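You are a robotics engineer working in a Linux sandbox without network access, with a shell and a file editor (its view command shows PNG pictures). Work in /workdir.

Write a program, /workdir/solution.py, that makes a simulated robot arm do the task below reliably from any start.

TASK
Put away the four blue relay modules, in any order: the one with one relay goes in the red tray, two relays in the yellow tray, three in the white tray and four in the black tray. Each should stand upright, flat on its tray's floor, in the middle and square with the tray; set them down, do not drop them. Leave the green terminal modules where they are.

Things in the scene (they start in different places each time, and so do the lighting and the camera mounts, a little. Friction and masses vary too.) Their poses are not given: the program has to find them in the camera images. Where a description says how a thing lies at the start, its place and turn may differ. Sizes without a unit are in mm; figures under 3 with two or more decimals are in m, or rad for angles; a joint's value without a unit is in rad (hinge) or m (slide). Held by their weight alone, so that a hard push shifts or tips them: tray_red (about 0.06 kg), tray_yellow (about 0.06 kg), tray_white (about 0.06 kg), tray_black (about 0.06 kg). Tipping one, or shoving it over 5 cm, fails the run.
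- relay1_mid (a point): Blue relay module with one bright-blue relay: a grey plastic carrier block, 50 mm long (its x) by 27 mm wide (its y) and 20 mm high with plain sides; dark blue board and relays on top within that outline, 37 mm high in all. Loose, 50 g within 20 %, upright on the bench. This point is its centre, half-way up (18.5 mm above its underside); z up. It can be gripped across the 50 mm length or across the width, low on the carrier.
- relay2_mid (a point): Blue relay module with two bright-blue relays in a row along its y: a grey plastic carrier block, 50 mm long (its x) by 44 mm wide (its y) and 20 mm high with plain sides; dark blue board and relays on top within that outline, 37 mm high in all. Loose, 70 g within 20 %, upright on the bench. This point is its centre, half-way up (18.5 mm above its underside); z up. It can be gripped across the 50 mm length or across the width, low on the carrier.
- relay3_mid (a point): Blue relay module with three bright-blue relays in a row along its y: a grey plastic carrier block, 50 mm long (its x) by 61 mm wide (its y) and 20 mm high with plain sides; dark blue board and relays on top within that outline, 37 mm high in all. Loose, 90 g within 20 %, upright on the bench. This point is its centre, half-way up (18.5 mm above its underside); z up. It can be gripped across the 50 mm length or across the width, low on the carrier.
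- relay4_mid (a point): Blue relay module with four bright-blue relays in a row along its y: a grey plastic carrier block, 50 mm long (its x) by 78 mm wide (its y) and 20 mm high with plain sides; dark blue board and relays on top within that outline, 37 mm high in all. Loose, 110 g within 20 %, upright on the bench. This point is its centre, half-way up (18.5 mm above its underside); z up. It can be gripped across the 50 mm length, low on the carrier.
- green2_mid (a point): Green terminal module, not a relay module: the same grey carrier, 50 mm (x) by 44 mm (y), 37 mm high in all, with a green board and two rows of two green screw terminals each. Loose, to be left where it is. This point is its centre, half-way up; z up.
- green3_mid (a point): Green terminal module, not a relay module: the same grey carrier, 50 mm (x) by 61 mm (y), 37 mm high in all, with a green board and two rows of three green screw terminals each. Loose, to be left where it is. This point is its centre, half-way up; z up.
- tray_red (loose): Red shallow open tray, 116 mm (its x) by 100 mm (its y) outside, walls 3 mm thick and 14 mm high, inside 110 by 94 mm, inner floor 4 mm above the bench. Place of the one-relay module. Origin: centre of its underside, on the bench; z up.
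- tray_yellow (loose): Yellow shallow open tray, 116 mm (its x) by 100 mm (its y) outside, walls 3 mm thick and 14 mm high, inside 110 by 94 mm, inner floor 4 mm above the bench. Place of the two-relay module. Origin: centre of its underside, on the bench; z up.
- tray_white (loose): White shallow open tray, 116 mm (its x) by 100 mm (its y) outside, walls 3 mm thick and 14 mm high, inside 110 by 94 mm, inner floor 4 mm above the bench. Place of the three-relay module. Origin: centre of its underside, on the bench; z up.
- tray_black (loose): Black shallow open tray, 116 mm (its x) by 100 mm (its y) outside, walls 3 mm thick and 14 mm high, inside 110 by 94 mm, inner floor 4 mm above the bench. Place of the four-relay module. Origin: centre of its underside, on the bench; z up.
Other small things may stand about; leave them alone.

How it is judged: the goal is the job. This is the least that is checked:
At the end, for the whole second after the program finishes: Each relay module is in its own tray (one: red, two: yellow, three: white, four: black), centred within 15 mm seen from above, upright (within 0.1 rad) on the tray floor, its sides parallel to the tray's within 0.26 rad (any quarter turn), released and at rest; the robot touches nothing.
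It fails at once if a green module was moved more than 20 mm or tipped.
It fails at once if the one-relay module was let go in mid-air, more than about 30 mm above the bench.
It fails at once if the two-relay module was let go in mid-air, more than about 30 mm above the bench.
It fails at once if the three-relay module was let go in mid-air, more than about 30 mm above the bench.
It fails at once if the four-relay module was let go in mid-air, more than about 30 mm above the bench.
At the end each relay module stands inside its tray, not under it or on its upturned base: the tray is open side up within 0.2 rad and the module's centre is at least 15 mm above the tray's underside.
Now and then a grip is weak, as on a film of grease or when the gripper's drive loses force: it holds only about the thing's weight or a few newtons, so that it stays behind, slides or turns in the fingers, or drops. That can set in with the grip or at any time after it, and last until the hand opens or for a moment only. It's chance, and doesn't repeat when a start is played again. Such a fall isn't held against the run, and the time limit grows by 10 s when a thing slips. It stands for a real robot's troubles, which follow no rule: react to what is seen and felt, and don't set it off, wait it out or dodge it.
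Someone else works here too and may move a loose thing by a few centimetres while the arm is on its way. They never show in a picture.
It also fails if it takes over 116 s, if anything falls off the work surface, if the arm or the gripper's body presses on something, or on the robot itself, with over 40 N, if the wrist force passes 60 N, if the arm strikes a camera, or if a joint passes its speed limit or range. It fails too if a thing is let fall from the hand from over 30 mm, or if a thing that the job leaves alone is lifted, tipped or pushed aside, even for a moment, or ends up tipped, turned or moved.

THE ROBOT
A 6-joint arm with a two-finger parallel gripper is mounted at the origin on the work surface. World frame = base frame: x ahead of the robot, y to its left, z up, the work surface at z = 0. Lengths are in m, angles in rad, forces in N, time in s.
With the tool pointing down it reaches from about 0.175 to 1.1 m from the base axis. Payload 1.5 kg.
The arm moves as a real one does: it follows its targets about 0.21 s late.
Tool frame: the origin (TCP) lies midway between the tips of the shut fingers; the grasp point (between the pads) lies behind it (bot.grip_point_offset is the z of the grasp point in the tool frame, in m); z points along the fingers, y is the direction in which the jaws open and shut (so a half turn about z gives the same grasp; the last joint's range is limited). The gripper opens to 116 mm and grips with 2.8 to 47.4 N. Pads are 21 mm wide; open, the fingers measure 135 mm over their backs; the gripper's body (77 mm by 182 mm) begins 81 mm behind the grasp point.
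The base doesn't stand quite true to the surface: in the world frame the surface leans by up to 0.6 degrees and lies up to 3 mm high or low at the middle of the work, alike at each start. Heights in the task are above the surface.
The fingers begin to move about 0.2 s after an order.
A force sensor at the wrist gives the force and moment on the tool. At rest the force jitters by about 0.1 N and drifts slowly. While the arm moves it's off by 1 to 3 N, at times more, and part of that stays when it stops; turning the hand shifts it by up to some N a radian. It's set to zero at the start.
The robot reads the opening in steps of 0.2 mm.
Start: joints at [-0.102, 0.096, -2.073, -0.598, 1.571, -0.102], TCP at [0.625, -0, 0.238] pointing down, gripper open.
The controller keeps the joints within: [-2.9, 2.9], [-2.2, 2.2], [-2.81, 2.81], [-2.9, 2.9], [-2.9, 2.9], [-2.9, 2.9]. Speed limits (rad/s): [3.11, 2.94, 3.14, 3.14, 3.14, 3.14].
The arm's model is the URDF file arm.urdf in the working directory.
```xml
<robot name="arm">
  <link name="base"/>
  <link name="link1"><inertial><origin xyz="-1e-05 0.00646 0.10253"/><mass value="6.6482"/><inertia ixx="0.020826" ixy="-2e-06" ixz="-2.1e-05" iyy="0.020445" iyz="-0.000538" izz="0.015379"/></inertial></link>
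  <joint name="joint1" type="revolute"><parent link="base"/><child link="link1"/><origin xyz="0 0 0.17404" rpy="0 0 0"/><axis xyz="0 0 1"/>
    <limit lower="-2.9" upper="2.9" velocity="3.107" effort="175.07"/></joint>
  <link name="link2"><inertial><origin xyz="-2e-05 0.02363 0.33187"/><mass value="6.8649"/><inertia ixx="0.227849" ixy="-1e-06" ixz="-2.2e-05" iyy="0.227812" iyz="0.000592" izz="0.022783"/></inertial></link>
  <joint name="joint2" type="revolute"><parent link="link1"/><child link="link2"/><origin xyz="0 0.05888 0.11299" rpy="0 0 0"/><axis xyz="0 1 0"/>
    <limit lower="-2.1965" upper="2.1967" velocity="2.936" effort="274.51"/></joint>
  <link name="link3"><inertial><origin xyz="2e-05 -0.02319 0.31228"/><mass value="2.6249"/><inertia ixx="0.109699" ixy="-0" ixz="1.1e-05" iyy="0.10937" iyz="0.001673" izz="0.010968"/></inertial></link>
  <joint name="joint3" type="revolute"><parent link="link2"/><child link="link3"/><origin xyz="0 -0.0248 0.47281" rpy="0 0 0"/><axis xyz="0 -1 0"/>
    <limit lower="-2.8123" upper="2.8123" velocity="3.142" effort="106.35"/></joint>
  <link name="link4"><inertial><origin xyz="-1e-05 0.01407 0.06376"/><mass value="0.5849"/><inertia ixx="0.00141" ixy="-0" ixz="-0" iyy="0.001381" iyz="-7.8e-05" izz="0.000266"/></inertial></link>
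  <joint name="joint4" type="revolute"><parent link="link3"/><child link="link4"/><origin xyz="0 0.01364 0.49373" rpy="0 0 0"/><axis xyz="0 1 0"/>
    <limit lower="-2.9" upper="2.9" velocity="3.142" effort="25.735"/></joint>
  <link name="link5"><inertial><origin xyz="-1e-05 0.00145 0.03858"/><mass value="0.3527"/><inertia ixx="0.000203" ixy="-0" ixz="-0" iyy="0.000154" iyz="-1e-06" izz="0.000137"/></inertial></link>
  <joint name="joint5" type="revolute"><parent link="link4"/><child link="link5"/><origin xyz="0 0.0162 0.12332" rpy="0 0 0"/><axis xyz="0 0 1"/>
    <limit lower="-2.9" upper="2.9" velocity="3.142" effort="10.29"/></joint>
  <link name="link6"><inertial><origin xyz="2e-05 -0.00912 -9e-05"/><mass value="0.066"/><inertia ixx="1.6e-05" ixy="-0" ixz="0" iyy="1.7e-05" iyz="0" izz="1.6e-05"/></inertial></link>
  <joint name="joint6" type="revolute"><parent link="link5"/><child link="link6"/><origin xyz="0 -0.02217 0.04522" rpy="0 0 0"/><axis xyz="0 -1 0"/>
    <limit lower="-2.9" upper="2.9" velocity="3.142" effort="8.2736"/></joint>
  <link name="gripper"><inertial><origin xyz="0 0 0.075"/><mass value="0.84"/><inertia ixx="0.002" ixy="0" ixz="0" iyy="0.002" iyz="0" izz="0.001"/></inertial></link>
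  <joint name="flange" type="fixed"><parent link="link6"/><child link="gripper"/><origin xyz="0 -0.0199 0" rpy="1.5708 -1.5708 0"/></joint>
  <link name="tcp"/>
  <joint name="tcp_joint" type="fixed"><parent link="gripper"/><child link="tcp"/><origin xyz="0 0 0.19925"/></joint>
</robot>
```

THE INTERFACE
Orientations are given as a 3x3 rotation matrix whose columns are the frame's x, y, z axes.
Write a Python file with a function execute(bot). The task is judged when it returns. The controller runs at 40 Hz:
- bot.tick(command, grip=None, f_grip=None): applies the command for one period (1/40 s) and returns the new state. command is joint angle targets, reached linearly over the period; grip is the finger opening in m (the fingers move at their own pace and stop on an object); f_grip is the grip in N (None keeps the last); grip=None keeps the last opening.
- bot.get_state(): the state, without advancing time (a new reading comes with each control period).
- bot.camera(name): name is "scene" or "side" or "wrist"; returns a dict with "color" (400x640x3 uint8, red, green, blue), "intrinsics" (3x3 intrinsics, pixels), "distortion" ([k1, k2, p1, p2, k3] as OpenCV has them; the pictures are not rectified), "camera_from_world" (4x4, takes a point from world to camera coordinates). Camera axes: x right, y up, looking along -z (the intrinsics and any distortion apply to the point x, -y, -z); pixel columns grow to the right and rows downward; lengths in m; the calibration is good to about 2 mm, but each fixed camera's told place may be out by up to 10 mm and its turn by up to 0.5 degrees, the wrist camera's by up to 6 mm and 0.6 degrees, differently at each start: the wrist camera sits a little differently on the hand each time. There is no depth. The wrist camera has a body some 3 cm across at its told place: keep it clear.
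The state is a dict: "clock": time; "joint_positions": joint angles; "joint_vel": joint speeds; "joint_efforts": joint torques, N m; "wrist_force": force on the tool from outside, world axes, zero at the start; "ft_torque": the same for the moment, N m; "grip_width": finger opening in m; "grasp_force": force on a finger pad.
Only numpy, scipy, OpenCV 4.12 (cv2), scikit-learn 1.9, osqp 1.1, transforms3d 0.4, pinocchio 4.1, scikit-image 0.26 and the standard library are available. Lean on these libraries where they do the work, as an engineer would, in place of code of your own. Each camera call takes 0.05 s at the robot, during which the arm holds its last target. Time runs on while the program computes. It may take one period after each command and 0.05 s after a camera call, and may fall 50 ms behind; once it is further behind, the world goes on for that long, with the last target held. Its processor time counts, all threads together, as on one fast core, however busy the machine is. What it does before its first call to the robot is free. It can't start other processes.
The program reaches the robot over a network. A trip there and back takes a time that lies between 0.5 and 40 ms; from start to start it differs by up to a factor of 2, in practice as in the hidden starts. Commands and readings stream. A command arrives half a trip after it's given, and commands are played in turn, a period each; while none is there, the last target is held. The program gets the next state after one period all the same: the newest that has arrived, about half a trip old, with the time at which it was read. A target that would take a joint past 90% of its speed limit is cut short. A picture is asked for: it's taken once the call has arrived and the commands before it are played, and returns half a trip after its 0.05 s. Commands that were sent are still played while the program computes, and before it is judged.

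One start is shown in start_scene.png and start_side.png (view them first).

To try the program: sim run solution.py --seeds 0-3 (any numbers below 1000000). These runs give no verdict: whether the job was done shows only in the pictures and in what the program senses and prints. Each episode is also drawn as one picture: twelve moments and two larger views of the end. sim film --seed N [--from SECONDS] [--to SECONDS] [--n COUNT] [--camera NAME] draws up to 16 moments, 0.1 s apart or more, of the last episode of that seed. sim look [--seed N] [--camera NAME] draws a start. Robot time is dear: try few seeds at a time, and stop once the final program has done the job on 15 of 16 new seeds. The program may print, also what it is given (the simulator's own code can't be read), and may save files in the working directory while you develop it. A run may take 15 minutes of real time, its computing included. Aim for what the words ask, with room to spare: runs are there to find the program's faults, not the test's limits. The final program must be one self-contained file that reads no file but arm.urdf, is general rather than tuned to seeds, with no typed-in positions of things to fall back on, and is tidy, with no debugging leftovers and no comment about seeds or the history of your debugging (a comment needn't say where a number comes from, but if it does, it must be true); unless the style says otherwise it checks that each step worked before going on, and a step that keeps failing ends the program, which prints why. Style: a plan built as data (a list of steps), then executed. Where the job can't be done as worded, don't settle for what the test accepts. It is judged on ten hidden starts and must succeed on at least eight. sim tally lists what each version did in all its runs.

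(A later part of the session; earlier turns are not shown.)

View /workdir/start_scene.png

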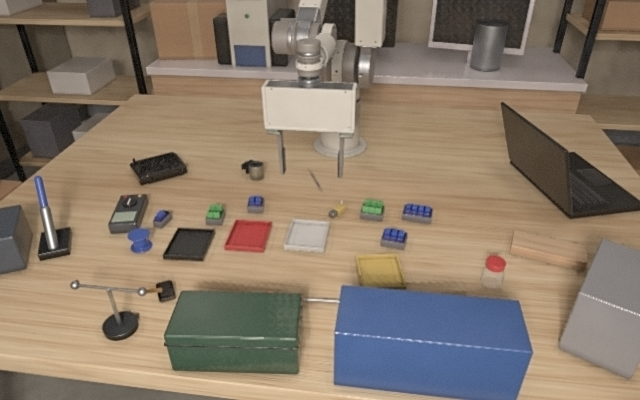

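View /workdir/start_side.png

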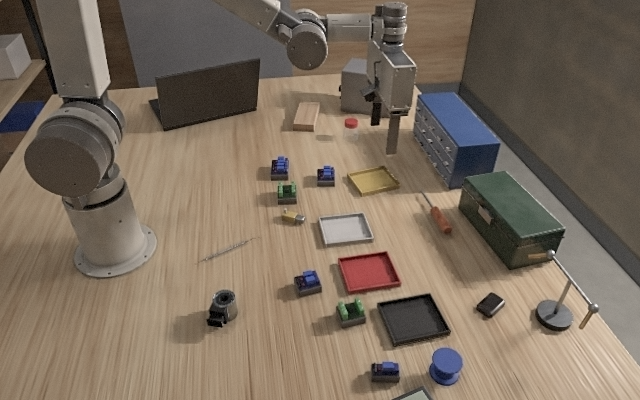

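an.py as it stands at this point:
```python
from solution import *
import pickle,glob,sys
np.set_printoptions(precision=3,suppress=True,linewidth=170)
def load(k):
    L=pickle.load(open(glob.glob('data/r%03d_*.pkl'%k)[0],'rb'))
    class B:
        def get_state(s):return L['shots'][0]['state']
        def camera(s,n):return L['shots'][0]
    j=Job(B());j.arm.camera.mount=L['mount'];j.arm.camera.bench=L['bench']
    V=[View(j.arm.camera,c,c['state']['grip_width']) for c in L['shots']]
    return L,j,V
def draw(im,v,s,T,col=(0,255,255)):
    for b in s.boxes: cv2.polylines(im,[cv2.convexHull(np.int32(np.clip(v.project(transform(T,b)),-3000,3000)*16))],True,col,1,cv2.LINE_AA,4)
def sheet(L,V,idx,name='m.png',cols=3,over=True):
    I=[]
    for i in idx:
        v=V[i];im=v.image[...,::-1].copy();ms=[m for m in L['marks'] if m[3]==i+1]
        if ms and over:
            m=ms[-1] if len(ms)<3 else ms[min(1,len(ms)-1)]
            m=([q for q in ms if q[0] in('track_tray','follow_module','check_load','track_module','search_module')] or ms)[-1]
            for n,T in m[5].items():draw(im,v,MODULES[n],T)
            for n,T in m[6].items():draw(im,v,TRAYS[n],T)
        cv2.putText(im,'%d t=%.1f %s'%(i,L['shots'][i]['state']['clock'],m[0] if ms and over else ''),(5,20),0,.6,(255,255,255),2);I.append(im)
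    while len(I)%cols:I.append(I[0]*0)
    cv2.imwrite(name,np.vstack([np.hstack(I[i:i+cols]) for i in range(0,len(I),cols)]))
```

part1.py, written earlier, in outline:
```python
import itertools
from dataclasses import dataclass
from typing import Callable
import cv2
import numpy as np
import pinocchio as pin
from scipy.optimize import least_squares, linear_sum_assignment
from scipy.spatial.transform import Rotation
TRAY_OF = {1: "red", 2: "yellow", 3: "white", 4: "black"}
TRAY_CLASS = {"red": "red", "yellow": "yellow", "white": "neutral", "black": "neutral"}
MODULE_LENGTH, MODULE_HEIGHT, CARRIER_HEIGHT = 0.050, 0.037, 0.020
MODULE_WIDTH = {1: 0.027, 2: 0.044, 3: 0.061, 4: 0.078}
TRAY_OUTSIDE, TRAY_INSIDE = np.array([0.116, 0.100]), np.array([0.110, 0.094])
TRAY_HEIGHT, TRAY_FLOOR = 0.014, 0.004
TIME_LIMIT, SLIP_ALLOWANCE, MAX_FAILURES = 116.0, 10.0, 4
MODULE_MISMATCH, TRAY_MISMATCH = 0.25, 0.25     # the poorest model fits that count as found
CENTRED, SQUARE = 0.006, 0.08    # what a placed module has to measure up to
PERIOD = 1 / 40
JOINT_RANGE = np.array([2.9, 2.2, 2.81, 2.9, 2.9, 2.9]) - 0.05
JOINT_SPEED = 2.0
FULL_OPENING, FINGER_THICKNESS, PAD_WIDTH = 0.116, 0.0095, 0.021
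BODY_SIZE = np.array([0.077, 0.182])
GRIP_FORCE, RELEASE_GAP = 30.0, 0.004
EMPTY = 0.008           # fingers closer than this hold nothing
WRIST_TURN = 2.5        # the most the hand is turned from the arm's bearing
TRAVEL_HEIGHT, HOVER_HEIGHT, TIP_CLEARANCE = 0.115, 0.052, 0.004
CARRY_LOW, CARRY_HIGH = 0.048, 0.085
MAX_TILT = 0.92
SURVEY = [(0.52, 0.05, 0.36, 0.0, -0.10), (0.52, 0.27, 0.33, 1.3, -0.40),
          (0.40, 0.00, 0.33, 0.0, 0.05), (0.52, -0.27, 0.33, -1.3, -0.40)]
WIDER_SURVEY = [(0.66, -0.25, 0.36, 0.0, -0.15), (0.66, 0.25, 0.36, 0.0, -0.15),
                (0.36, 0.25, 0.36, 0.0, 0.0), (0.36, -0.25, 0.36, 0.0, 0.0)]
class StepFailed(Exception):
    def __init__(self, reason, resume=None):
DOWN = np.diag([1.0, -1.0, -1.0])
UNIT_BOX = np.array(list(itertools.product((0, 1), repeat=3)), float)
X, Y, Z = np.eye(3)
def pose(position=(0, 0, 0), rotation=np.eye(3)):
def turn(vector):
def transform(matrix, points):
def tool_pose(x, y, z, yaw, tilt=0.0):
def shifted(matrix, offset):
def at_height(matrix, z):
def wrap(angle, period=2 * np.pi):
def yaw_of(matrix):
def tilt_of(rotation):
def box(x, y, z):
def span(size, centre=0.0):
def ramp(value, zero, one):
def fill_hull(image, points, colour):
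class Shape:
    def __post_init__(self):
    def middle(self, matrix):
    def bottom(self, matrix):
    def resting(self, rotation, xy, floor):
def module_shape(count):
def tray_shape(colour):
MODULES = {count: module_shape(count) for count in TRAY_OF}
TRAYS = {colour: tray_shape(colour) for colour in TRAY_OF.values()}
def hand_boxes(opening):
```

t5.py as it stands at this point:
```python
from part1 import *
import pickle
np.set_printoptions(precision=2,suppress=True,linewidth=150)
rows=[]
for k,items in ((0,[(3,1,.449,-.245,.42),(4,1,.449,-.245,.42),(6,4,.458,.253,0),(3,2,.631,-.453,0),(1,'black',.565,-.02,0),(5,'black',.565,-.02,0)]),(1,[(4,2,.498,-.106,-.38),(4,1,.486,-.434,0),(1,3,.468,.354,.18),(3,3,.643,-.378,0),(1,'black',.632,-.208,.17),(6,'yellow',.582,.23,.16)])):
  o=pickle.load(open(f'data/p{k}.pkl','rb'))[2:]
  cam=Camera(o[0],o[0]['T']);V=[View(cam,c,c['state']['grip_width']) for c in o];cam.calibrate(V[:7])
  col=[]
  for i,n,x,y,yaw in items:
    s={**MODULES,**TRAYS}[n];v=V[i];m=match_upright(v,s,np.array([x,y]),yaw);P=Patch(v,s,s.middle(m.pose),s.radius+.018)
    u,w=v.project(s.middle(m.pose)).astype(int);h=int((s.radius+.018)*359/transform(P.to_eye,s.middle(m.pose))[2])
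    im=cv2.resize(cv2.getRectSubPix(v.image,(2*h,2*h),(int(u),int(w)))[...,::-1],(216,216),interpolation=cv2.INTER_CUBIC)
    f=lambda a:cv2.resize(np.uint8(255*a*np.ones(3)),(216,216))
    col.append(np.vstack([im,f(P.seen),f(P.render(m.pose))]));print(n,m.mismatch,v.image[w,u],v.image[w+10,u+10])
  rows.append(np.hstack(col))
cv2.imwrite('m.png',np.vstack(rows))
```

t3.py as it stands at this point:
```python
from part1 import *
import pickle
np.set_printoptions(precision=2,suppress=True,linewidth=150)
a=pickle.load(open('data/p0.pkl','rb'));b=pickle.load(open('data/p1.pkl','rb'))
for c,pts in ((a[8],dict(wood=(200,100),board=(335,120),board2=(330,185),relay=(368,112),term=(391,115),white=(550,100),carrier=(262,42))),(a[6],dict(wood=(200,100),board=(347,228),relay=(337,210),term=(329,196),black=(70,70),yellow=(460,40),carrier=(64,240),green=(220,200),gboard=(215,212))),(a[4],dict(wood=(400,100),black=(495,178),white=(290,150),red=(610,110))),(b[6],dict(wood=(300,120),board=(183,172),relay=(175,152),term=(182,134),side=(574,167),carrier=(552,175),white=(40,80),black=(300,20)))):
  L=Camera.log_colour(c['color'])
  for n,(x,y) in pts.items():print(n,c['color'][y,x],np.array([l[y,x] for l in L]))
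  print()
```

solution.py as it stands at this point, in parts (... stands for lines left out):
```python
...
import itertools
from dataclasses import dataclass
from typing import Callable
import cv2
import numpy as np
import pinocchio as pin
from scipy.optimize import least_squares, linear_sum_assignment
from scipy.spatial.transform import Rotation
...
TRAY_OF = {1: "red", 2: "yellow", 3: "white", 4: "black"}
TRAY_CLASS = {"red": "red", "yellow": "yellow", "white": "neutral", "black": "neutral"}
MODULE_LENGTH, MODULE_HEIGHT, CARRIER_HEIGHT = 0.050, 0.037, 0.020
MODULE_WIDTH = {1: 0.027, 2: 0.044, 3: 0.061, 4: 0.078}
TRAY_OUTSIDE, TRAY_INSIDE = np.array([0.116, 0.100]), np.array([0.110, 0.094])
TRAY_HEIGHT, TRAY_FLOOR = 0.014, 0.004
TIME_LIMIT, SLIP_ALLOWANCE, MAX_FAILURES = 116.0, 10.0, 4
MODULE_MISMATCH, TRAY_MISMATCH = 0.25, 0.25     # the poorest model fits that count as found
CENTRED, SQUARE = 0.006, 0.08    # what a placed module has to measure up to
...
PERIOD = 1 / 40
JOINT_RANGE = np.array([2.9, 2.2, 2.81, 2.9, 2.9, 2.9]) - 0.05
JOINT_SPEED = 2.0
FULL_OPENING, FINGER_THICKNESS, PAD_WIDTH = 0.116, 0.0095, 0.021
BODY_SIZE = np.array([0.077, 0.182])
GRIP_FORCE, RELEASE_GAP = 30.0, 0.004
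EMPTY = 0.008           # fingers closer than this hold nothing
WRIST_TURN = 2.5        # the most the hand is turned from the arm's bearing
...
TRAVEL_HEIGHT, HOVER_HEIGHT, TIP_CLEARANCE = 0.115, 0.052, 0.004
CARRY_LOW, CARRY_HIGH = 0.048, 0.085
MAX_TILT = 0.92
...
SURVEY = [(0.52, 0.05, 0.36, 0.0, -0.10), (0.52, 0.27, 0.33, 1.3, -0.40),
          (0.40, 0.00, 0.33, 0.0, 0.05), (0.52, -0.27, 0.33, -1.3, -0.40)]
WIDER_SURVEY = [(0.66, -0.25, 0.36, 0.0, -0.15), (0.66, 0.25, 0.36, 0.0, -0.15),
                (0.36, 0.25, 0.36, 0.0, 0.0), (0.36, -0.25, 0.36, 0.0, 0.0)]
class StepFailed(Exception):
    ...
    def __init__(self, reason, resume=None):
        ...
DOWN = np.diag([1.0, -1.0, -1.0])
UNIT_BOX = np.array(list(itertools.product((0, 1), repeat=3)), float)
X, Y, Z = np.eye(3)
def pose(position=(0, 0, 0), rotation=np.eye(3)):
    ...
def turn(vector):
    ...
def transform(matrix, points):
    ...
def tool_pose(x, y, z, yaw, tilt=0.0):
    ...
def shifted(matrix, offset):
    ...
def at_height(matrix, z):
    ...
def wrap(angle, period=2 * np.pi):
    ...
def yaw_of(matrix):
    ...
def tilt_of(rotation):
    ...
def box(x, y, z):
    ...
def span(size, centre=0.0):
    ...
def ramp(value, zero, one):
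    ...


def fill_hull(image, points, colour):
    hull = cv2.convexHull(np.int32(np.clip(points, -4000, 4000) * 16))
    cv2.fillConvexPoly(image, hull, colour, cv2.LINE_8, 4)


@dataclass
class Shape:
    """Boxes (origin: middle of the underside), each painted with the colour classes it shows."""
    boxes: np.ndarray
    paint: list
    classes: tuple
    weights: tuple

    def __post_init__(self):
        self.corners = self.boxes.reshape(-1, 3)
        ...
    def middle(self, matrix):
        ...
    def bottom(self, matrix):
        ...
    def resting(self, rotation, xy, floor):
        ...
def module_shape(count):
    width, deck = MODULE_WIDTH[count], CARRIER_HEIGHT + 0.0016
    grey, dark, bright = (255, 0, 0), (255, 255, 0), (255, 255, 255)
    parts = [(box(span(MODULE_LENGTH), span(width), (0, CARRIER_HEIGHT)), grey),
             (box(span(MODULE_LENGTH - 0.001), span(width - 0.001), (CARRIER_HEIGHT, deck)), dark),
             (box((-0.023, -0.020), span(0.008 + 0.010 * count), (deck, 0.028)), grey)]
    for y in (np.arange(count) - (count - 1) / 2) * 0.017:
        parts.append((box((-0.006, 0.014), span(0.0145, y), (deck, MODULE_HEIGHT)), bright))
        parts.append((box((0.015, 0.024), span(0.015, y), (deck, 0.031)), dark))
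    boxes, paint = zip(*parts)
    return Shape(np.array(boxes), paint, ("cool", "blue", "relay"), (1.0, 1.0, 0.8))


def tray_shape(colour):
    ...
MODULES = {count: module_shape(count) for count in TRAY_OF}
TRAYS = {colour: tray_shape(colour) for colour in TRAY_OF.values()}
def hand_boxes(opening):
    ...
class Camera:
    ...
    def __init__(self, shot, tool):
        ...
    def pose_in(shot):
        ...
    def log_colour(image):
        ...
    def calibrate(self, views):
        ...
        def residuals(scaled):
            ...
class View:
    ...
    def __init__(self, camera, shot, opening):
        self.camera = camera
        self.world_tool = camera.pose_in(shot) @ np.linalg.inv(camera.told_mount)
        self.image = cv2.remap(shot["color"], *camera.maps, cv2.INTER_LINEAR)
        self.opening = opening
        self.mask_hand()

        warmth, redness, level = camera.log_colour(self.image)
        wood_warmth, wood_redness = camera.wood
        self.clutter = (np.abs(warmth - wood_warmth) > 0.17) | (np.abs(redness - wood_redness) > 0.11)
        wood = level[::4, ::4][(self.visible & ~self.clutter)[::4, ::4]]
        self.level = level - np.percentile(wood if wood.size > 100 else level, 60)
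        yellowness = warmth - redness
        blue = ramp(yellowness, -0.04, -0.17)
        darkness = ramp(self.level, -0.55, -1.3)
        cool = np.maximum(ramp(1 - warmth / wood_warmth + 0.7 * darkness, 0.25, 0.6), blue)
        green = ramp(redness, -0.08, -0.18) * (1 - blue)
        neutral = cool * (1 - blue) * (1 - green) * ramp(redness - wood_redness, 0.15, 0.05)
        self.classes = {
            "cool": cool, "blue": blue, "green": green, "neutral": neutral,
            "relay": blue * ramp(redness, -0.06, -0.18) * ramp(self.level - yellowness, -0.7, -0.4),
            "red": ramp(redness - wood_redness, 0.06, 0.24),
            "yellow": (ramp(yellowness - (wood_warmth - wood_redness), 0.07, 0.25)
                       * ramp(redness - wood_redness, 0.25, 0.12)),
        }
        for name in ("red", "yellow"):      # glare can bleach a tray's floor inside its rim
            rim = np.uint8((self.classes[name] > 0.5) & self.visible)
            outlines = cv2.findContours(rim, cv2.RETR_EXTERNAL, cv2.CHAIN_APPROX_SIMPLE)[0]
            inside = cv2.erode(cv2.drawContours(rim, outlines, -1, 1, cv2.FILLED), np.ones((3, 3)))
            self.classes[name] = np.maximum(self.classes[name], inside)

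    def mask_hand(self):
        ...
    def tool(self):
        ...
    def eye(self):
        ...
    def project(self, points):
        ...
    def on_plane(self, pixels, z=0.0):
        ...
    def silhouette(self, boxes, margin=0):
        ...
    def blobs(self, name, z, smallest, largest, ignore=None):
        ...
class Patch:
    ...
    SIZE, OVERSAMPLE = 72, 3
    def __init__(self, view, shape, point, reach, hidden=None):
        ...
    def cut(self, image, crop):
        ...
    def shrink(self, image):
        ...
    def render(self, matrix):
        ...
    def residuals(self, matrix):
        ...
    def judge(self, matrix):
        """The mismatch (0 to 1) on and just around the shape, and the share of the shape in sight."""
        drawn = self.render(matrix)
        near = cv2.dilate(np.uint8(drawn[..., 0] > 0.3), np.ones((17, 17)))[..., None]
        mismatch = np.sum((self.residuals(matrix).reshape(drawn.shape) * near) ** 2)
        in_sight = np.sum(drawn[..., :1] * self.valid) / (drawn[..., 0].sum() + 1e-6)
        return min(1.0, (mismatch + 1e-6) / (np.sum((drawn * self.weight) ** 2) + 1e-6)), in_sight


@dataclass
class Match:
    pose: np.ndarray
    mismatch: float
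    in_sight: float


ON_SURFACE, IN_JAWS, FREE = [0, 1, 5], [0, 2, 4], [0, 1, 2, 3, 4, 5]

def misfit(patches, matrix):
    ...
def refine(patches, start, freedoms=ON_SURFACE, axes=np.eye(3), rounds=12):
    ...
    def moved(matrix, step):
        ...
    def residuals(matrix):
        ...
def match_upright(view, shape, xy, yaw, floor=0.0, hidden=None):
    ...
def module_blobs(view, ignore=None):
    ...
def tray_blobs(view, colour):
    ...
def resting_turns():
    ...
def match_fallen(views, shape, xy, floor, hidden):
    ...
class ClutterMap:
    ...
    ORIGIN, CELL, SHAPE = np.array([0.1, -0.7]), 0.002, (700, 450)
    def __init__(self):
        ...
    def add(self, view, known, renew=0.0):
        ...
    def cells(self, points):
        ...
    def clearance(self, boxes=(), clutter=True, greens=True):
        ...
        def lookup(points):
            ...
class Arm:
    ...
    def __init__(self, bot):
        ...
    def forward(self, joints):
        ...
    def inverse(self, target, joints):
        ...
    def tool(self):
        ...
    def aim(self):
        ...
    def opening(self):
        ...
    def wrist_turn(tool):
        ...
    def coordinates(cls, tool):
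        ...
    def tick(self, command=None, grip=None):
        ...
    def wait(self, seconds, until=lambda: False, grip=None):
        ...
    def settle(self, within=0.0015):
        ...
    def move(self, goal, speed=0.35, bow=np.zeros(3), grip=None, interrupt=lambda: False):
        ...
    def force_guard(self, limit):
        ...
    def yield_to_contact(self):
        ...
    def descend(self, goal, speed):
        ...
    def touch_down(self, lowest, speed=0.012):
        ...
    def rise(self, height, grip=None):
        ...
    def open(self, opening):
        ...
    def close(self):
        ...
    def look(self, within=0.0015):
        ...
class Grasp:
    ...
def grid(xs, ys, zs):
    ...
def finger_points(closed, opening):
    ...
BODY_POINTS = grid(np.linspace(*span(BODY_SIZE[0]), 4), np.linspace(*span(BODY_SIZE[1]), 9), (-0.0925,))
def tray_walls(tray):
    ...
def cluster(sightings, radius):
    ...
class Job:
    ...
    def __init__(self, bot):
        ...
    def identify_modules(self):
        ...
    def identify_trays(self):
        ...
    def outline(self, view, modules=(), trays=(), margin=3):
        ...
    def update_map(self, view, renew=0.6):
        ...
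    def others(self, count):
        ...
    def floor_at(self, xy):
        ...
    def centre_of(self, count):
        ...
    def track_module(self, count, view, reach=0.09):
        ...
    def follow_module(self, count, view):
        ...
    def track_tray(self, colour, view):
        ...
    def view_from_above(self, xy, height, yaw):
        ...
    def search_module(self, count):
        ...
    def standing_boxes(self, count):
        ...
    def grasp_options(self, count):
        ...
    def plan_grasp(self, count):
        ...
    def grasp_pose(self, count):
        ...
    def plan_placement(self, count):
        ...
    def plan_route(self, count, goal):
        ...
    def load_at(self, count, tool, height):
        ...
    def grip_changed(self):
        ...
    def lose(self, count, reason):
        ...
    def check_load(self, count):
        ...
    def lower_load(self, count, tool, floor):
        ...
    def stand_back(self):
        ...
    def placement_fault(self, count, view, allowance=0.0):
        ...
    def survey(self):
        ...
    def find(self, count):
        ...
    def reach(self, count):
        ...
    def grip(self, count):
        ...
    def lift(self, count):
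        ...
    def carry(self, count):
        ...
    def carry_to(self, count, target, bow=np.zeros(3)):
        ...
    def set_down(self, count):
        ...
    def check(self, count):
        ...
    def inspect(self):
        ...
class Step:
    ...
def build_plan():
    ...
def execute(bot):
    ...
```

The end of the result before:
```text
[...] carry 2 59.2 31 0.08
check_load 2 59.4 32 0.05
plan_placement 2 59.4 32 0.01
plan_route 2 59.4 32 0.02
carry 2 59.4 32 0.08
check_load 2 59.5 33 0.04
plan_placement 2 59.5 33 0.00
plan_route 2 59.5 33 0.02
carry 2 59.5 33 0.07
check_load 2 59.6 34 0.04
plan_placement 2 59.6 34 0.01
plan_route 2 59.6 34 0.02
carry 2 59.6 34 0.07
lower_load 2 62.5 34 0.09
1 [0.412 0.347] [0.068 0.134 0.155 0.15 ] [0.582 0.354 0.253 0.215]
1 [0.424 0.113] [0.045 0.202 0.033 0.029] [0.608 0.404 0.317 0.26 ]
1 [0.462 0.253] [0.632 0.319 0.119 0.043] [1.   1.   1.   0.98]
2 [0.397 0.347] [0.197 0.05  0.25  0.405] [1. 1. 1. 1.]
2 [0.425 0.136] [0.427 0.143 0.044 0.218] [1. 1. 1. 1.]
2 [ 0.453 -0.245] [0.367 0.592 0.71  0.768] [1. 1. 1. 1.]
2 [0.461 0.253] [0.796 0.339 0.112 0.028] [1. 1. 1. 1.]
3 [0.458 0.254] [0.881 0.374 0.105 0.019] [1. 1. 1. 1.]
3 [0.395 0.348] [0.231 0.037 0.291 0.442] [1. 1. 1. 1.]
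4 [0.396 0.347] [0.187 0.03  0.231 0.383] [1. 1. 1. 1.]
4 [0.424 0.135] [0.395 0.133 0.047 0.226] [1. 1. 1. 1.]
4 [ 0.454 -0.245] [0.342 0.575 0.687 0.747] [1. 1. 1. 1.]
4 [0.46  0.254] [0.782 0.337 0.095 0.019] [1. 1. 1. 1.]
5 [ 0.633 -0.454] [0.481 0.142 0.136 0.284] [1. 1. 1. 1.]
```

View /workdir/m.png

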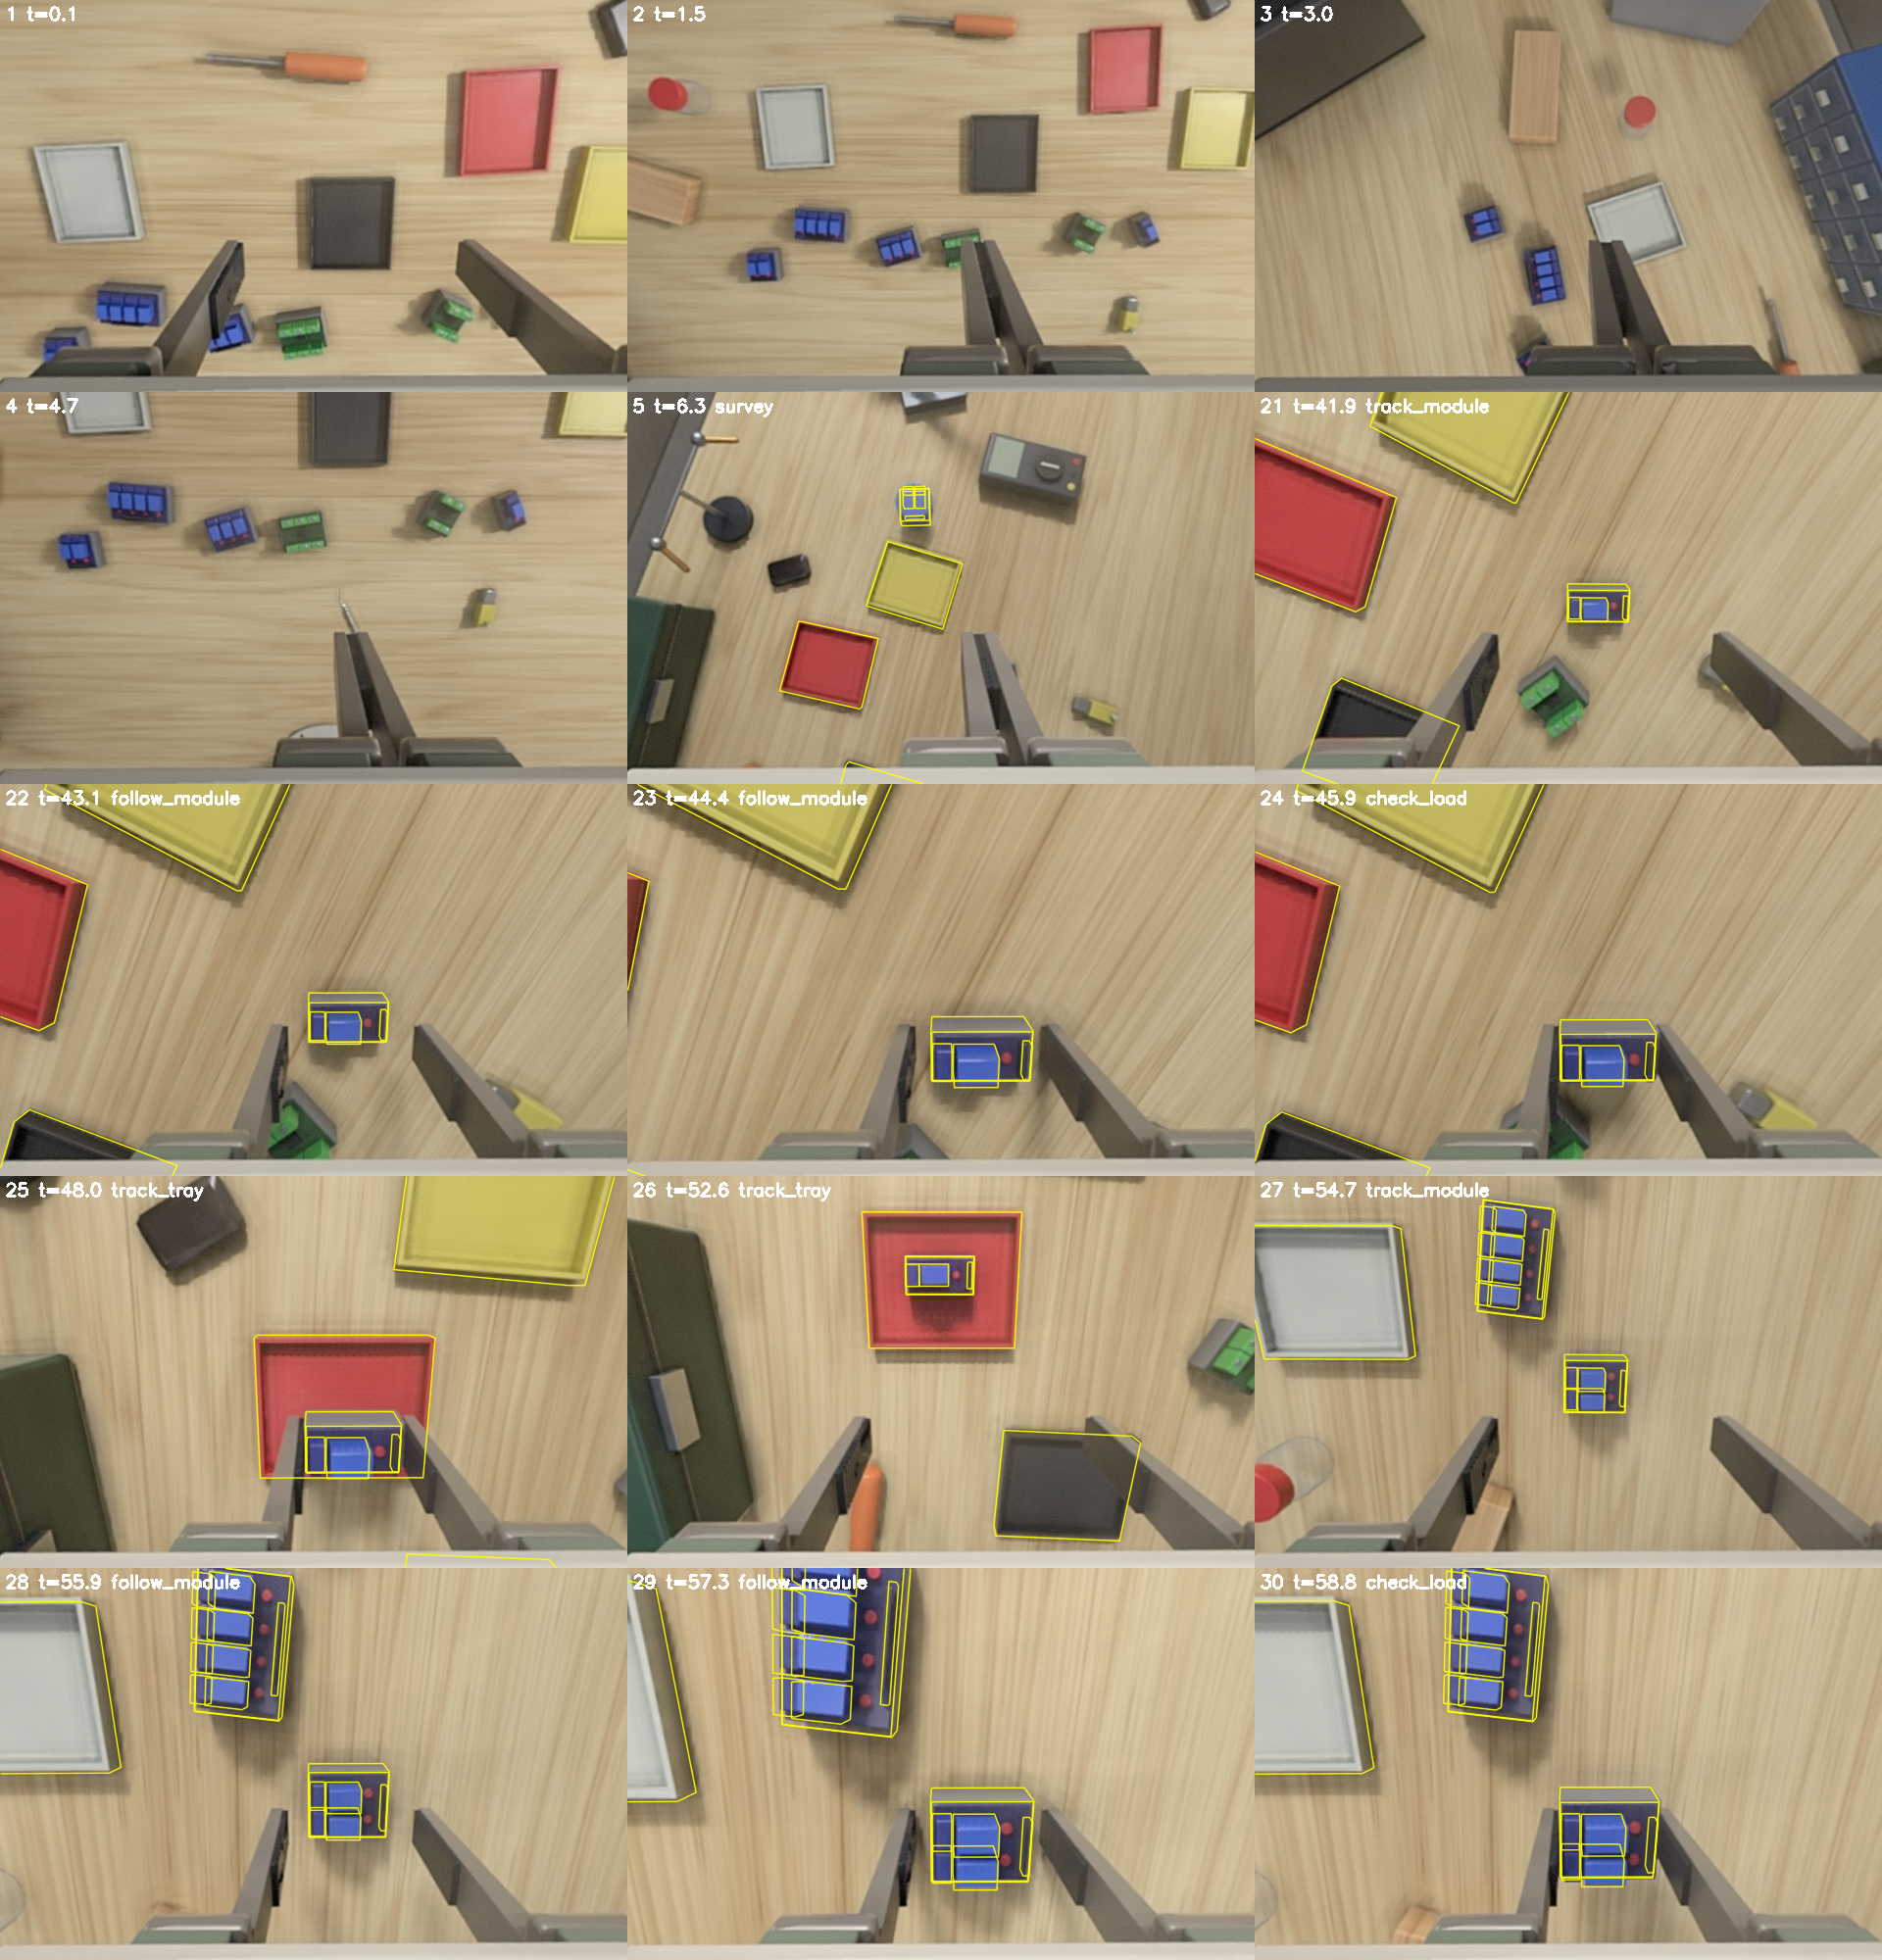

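```bash
cd /workdir; python - <<'E'
from an import *
L,j,V=load(0)
for c,g,s in L['ticks']:
    t=s['clock']
    if 44.3<t<45.3 or 48.9<t<51.1: print('%.2f cmd %.1f act %.1f'%(t,j.arm.forward(c)[2,3]*1e3,j.arm.forward(s['joint_positions'])[2,3]*1e3),s['wrist_force'],g,'%.1f %.1f'%(s['grip_width']*1e3,s['grasp_force']))
E
```

```text
44.33 cmd 4.8 act 4.1 [-3.497 -0.031 -0.074] None 68.1 0.0
44.35 cmd 4.8 act 4.3 [-3.422 -0.077  0.088] None 68.1 0.0
44.38 cmd 4.8 act 4.5 [-3.838  0.285  0.193] None 68.1 0.0
44.40 cmd 4.8 act 4.6 [-3.763  0.142  0.18 ] None 68.1 0.0
44.42 cmd 4.8 act 4.8 [-3.648 -0.241  0.208] None 68.1 0.0
44.52 cmd 4.8 act 5.1 [-3.416 -0.14   0.244] 0.0 68.1 0.0
44.54 cmd 4.8 act 5.1 [-3.39  -0.272  0.28 ] 0.0 68.1 0.0
44.57 cmd 4.8 act 5.1 [-3.23  -0.298  0.107] 0.0 68.1 0.0
44.59 cmd 4.8 act 5.1 [-3.36  -0.351  0.063] 0.0 68.1 0.0
44.62 cmd 4.8 act 5.1 [-3.385 -0.239  0.086] 0.0 68.1 0.0
44.64 cmd 4.8 act 5.0 [-3.344 -0.185 -0.039] 0.0 68.1 0.0
44.67 cmd 4.8 act 5.0 [-3.533 -0.28  -0.075] 0.0 68.1 0.0
44.69 cmd 4.8 act 5.0 [-3.502 -0.272 -0.253] 0.0 68.1 0.0
44.72 cmd 4.8 act 4.9 [-3.508 -0.249 -0.235] 0.0 67.8 0.0
44.74 cmd 4.8 act 4.9 [-3.42  -0.24  -0.156] 0.0 66.5 0.0
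44.77 cmd 4.8 act 4.9 [-3.348 -0.266 -0.207] 0.0 64.3 0.0
44.79 cmd 4.8 act 4.9 [-3.377 -0.379 -0.158] 0.0 61.9 0.0
44.82 cmd 4.8 act 4.9 [-3.362 -0.402 -0.133] None 59.0 0.0
44.84 cmd 4.8 act 4.9 [-3.312 -0.276 -0.147] None 55.9 0.0
44.87 cmd 4.8 act 4.9 [-3.359 -0.367 -0.134] None 52.8 0.0
44.89 cmd 4.8 act 4.8 [-3.73  -1.295 -0.532] None 49.9 22.6
44.92 cmd 4.8 act 4.8 [-3.579 -0.122  0.28 ] None 49.9 30.0
44.94 cmd 4.8 act 4.8 [-3.636 -0.151  0.542] None 49.9 30.0
44.97 cmd 4.8 act 4.8 [-3.661 -0.153  0.424] None 49.9 30.0
44.99 cmd 4.8 act 4.8 [-3.792 -0.199  0.517] None 49.9 30.0
45.02 cmd 4.9 act 4.8 [-3.612 -0.158  0.545] None 49.9 30.0
45.04 cmd 5.1 act 4.8 [-3.644 -0.089  0.527] None 49.9 30.0
45.07 cmd 5.7 act 4.8 [-3.709 -0.12   0.614] None 49.9 30.0
45.09 cmd 6.7 act 4.8 [-3.677 -0.204  0.438] None 49.9 30.0
45.12 cmd 8.3 act 4.8 [-3.676 -0.15   0.37 ] None 49.9 30.0
45.14 cmd 10.4 act 4.8 [-3.593 -0.134  0.389] None 49.9 30.0
45.17 cmd 12.9 act 4.8 [-3.622 -0.142  0.394] None 49.9 30.0
45.19 cmd 15.9 act 4.8 [-3.694 -0.191  0.352] None 49.9 30.0
45.22 cmd 19.3 act 4.8 [-3.575 -0.355 -0.077] None 49.9 30.0
45.24 cmd 23.0 act 5.0 [-4.172  0.011 -1.533] None 49.9 30.0
45.27 cmd 26.9 act 5.6 [-3.041 -0.096 -0.607] None 49.9 30.0
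45.29 cmd 30.8 act 6.3 [-3.082  0.439 -1.381] None 49.9 30.0
48.91 cmd 24.3 act 26.6 [-4.163  0.687 -0.376] None 49.9 30.0
48.93 cmd 24.3 act 25.9 [-4.283  0.856 -0.611] None 49.9 30.0
48.96 cmd 24.3 act 25.3 [-4.626  0.377 -0.444] None 49.9 30.0
48.98 cmd 24.3 act 24.9 [-4.464  0.585 -0.637] None 49.9 30.0
49.01 cmd 24.3 act 24.6 [-4.356  0.481 -0.444] None 49.9 30.0
49.03 cmd 24.3 act 24.5 [-4.372  0.257 -0.169] None 49.9 30.0
49.06 cmd 24.3 act 24.5 [-4.267  0.18   0.049] None 49.9 30.0
49.08 cmd 24.3 act 24.6 [-4.416  0.07   0.038] None 49.9 30.0
49.11 cmd 24.3 act 24.8 [-4.207  0.265 -0.154] None 49.9 30.0
49.13 cmd 24.3 act 24.9 [-4.166  0.056 -0.114] None 49.9 30.0
49.16 cmd 24.0 act 25.0 [-4.165  0.123 -0.149] None 49.9 30.0
49.18 cmd 23.7 act 25.1 [-4.369  0.33  -0.208] None 49.9 30.0
49.21 cmd 23.4 act 25.1 [-4.349  0.354 -0.22 ] None 49.9 30.0
49.23 cmd 23.1 act 25.1 [-4.368  0.536 -0.218] None 49.9 30.0
49.26 cmd 22.8 act 25.1 [-4.209  0.513 -0.217] None 49.9 30.0
49.28 cmd 22.5 act 25.0 [-4.455  0.554 -0.117] None 49.9 30.0
49.31 cmd 22.2 act 24.9 [-4.19   0.446 -0.264] None 49.9 30.0
49.33 cmd 21.9 act 24.7 [-4.493  0.424 -0.252] None 49.9 30.0
49.36 cmd 21.6 act 24.5 [-4.412  0.529 -0.374] None 49.9 30.0
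49.38 cmd 21.3 act 24.2 [-4.392  0.517 -0.352] None 49.9 30.0
49.41 cmd 21.0 act 23.9 [-4.37   0.569 -0.567] None 49.9 30.0
49.43 cmd 20.7 act 23.6 [-4.407  0.243 -0.614] None 49.9 30.0
49.46 cmd 20.4 act 23.3 [-4.464  0.353 -0.543] None 49.9 30.0
49.48 cmd 20.1 act 22.9 [-4.346  0.41  -0.681] None 49.9 30.0
49.51 cmd 19.8 act 22.6 [-4.346  0.351 -0.446] None 49.9 30.0
49.53 cmd 19.5 act 22.2 [-4.126  0.408 -0.313] None 49.9 30.0
49.56 cmd 19.2 act 21.9 [-4.545  0.725 -0.235] None 49.9 30.0
49.58 cmd 18.9 act 21.5 [-4.562  0.688 -0.506] None 49.9 30.0
49.61 cmd 18.6 act 21.2 [-4.976  0.539 -0.419] None 49.9 30.0
49.63 cmd 18.3 act 20.9 [-4.819  0.4   -0.37 ] None 49.9 30.0
49.66 cmd 18.0 act 20.5 [-4.846  0.281 -0.42 ] None 49.9 30.0
49.68 cmd 17.7 act 20.2 [-4.459  0.018 -0.564] None 49.9 30.0
49.71 cmd 17.4 act 19.9 [-4.074 -0.037 -0.288] None 49.9 30.0
49.73 cmd 17.1 act 19.6 [-4.307  0.01  -0.223] None 49.9 30.0
49.76 cmd 16.8 act 19.3 [-4.697 -0.179 -0.039] None 49.9 30.0
49.78 cmd 16.5 act 19.0 [-4.243  0.216 -0.258] None 49.9 30.0
49.81 cmd 16.2 act 18.6 [-4.264  0.23   0.017] None 49.9 30.0
49.83 cmd 15.9 act 18.3 [-4.228  0.374 -0.321] None 49.9 30.0
49.86 cmd 15.6 act 18.0 [-4.349  0.44   0.122] None 49.9 30.0
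49.88 cmd 15.3 act 17.7 [-4.478  0.686 -0.016] None 49.9 30.0
49.91 cmd 15.0 act 17.4 [-4.491  0.549  0.012] None 49.9 30.0
49.93 cmd 14.7 act 17.1 [-4.224  0.534 -0.072] None 49.9 30.0
49.96 cmd 14.4 act 16.8 [-4.78   0.674  0.159] None 49.9 30.0
49.98 cmd 14.1 act 16.5 [-4.65   0.37  -0.103] None 49.9 30.0
50.01 cmd 13.8 act 16.1 [-4.507  0.778 -0.011] None 49.9 30.0
50.03 cmd 13.5 act 15.8 [-4.306  0.945 -0.358] None 49.9 30.0
50.06 cmd 13.2 act 15.5 [-4.55   0.792 -0.219] None 49.9 30.0
50.08 cmd 12.9 act 15.2 [-4.072  0.842 -0.318] None 49.9 30.0
50.11 cmd 12.6 act 14.9 [-4.258  0.683 -0.317] None 49.9 30.0
50.13 cmd 12.3 act 14.5 [-4.545  0.42  -0.261] None 49.9 30.0
50.16 cmd 12.0 act 14.2 [-4.635  0.512  0.014] None 49.9 30.0
50.18 cmd 11.7 act 14.0 [-4.577  0.664 -0.536] None 49.9 30.0
50.21 cmd 11.4 act 13.8 [-4.34   0.53  -0.345] None 49.9 30.0
50.23 cmd 11.1 act 13.6 [-4.369  0.322 -0.276] None 49.9 30.0
50.26 cmd 10.8 act 13.4 [-4.259  0.654 -0.13 ] None 49.9 30.0
50.28 cmd 10.5 act 13.2 [-4.434  0.665 -0.075] None 49.9 30.0
50.31 cmd 10.2 act 12.9 [-4.338  0.52  -0.159] None 49.9 30.0
50.33 cmd 9.9 act 12.7 [-4.537  0.676 -0.239] None 49.9 30.0
50.36 cmd 9.6 act 12.4 [-4.637  0.419 -0.075] None 49.9 30.0
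50.38 cmd 9.3 act 12.1 [-4.232  0.61   0.242] None 49.9 30.0
50.41 cmd 9.0 act 11.7 [-4.391  0.375  0.349] None 49.9 30.0
50.43 cmd 8.7 act 11.4 [-4.395  0.783  0.226] None 49.9 30.0
50.46 cmd 8.4 act 11.1 [-4.835  0.501  0.127] None 49.9 30.0
50.48 cmd 8.1 act 10.7 [-4.341  0.395  0.002] None 49.9 30.0
50.51 cmd 7.8 act 10.4 [-4.655  0.249  0.036] None 49.9 30.0
50.53 cmd 7.5 act 10.1 [-4.196  0.457 -0.199] None 49.9 30.0
50.56 cmd 7.2 act 9.8 [-4.484  0.625  0.087] None 49.9 30.0
50.58 cmd 6.9 act 9.4 [-4.206  0.61  -0.019] None 49.9 30.0
50.61 cmd 6.6 act 9.1 [-3.787  0.357  0.414] None 49.9 30.0
50.63 cmd 6.3 act 8.8 [-4.136  0.735  0.139] None 49.9 30.0
50.66 cmd 6.0 act 8.5 [-4.377  0.494 -0.035] None 49.9 30.0
50.68 cmd 5.7 act 8.3 [-5.486  1.055  5.064] None 49.9 30.0
50.71 cmd 8.3 act 8.3 [-6.253  1.313  6.745] None 49.9 30.0
50.73 cmd 8.3 act 8.3 [-5.786  0.609  5.525] 0.057946000000000004 49.9 30.0
50.76 cmd 8.3 act 8.3 [-6.155  0.729  7.045] 0.057946000000000004 49.9 30.0
50.78 cmd 8.3 act 8.3 [-5.981  0.974  7.549] 0.057946000000000004 49.9 30.0
50.81 cmd 8.3 act 8.4 [-5.278  1.009  4.977] 0.057946000000000004 49.9 30.0
50.83 cmd 8.3 act 8.4 [-5.035  0.832  3.623] 0.057946000000000004 49.9 30.0
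50.86 cmd 8.3 act 8.4 [-5.093  0.877  3.476] 0.057946000000000004 49.9 30.0
50.88 cmd 8.3 act 8.4 [-5.008  0.823  3.543] 0.057946000000000004 49.9 30.0
50.91 cmd 8.3 act 8.4 [-5.007  0.87   3.558] 0.057946000000000004 49.9 30.0
50.93 cmd 8.3 act 8.4 [-4.08   0.952  2.91 ] 0.057946000000000004 49.9 4.2
50.96 cmd 8.3 act 8.3 [-4.41   0.594  0.302] 0.057946000000000004 51.3 0.0
50.98 cmd 8.3 act 8.3 [-4.529  0.63   0.718] 0.057946000000000004 53.5 0.0
51.01 cmd 8.3 act 8.3 [-4.404  0.555  0.588] 0.057946000000000004 55.2 0.0
51.03 cmd 8.3 act 8.3 [-4.608  0.588  0.213] 0.057946000000000004 56.4 0.0
51.06 cmd 8.3 act 8.3 [-4.314  0.548  0.542] 0.057946000000000004 57.0 0.0
51.08 cmd 8.4 act 8.3 [-4.368  0.636  0.235] None 57.5 0.0
```

```bash
cd /workdir; cat > ed.py <<'E'
class Ed:
    def __init__(s,f='/workdir/solution.py'): s.f=f;s.s=open(f).read()
    def r(s,a,b):
        assert s.s.count(a)==1,(s.s.count(a),a);s.s=s.s.replace(a,b)
    def between(s,a,b,new):
        assert s.s.count(a)==1,(s.s.count(a),a);i=s.s.index(a);j=s.s.index(b,i);s.s=s.s[:i]+new+s.s[j:]
    def save(s): open(s.f,'w').write(s.s);open('/workdir/dev.py','w').write(s.s+open('/workdir/devtail.py').read())
E
rm part1.py part2.py; sed -i 's/from part1/from solution/' t*.py
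python - <<'E'
from ed import Ed
e=Ed()
e.r('''    grey, dark, bright = (255, 0, 0), (255, 255, 0), (255, 255, 255)
''','''    grey, dark, mid, bright = (255, 0, 0), (255, 255, 20), (255, 255, 130), (255, 255, 255)
''')
e.r('''(deck, MODULE_HEIGHT)), bright))
''','''(deck, MODULE_HEIGHT)), mid))
        parts.append((box((-0.006, 0.014), span(0.0145, y), (MODULE_HEIGHT, MODULE_HEIGHT)), bright))
''')
e.r("(deck, 0.031)), dark))","(deck, 0.031)), mid))")
e.r('("cool", "blue", "relay"), (1.0, 1.0, 0.8))','("cool", "blue", "bright"), (1.0, 1.0, 1.3))')
e.r('''            "relay": blue * ramp(redness, -0.06, -0.18) * ramp(self.level - yellowness, -0.7, -0.4),
''','''            "bright": blue * ramp(shine / cv2.dilate(shine * (blue > 0.9) + 1, np.ones((41, 41))), 0.45, 0.9),
''')
e.r("        blue = ramp(yellowness, -0.04, -0.17)\n","        blue, shine = ramp(yellowness, -0.04, -0.17), np.float32(self.image[..., 2])\n")
e.between("        mismatch = np.sum((self.residuals","\n\n@dataclass\nclass Match",'''        in_sight = np.sum(drawn[..., :1] * self.valid) / (drawn[..., 0].sum() + 1e-6)
        drawn, seen = drawn * self.valid, self.seen * self.valid * near
        if self.shape.classes[0] == "cool":
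            seen[..., 0] = np.minimum(seen[..., 0], drawn[..., 0])
        overlap, drawn_power, seen_power = (np.sum(a * b, (0, 1)) for a, b in
                                            ((drawn, seen), (drawn, drawn), (seen, seen)))
        return 1 - np.sum(overlap ** 2 / (seen_power + 1e-6)) / (drawn_power.sum() + 1e-6), in_sight
''')
e.save()
E
cat > t6.py <<'E'
from an import *
def rep(V):
  for i,v in enumerate(V):
    for xy,yaw in module_blobs(v):
      ms=[match_upright(v,s,xy,yaw) for s in MODULES.values()];b=min(ms,key=lambda m:m.mismatch)
      if b.in_sight>.9:out.append((round(xy[1],2),i,ms.index(b)+1,np.array([m.mismatch for m in ms]),b.pose[:2,3]*1e3,round(yaw_of(b.pose),2)))
out=[];L,j,V=load(0);rep(V[1:10]+V[21:30])
for o in sorted(out,key=lambda o:o[:2]):print(*o)
out=[];o=pickle.load(open(f'data/p1.pkl','rb'))[2:]
cam=Camera(o[0],o[0]['T']);V=[View(cam,c,c['state']['grip_width']) for c in o];cam.calibrate(V[:7]);rep(V);print()
for o in sorted(out,key=lambda o:o[:2]):print(*o)
E
OMP_NUM_THREADS=1 python t6.py; python t5.py >/dev/null
```

View /workdir/m.png

```text
Traceback (most recent call last):
  File "/workdir/t6.py", line 7, in <module>
    out=[];L,j,V=load(0);rep(V[1:10]+V[21:30])
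                         ~~~^^^^^^^^^^^^^^^^^^
  File "/workdir/t6.py", line 6, in rep
    if b.in_sight>.9:out.append((round(xy[1],2),i,ms.index(b)+1,np.array([m.mismatch for m in ms]),b.pose[:2,3]*1e3,round(yaw_of(b.pose),2)))
                                                  ~~~~~~~~^^^
  File "<string>", line 13, in __eq__
ValueError: The truth value of an array with more than one element is ambiguous. Use a.any() or a.all()
```

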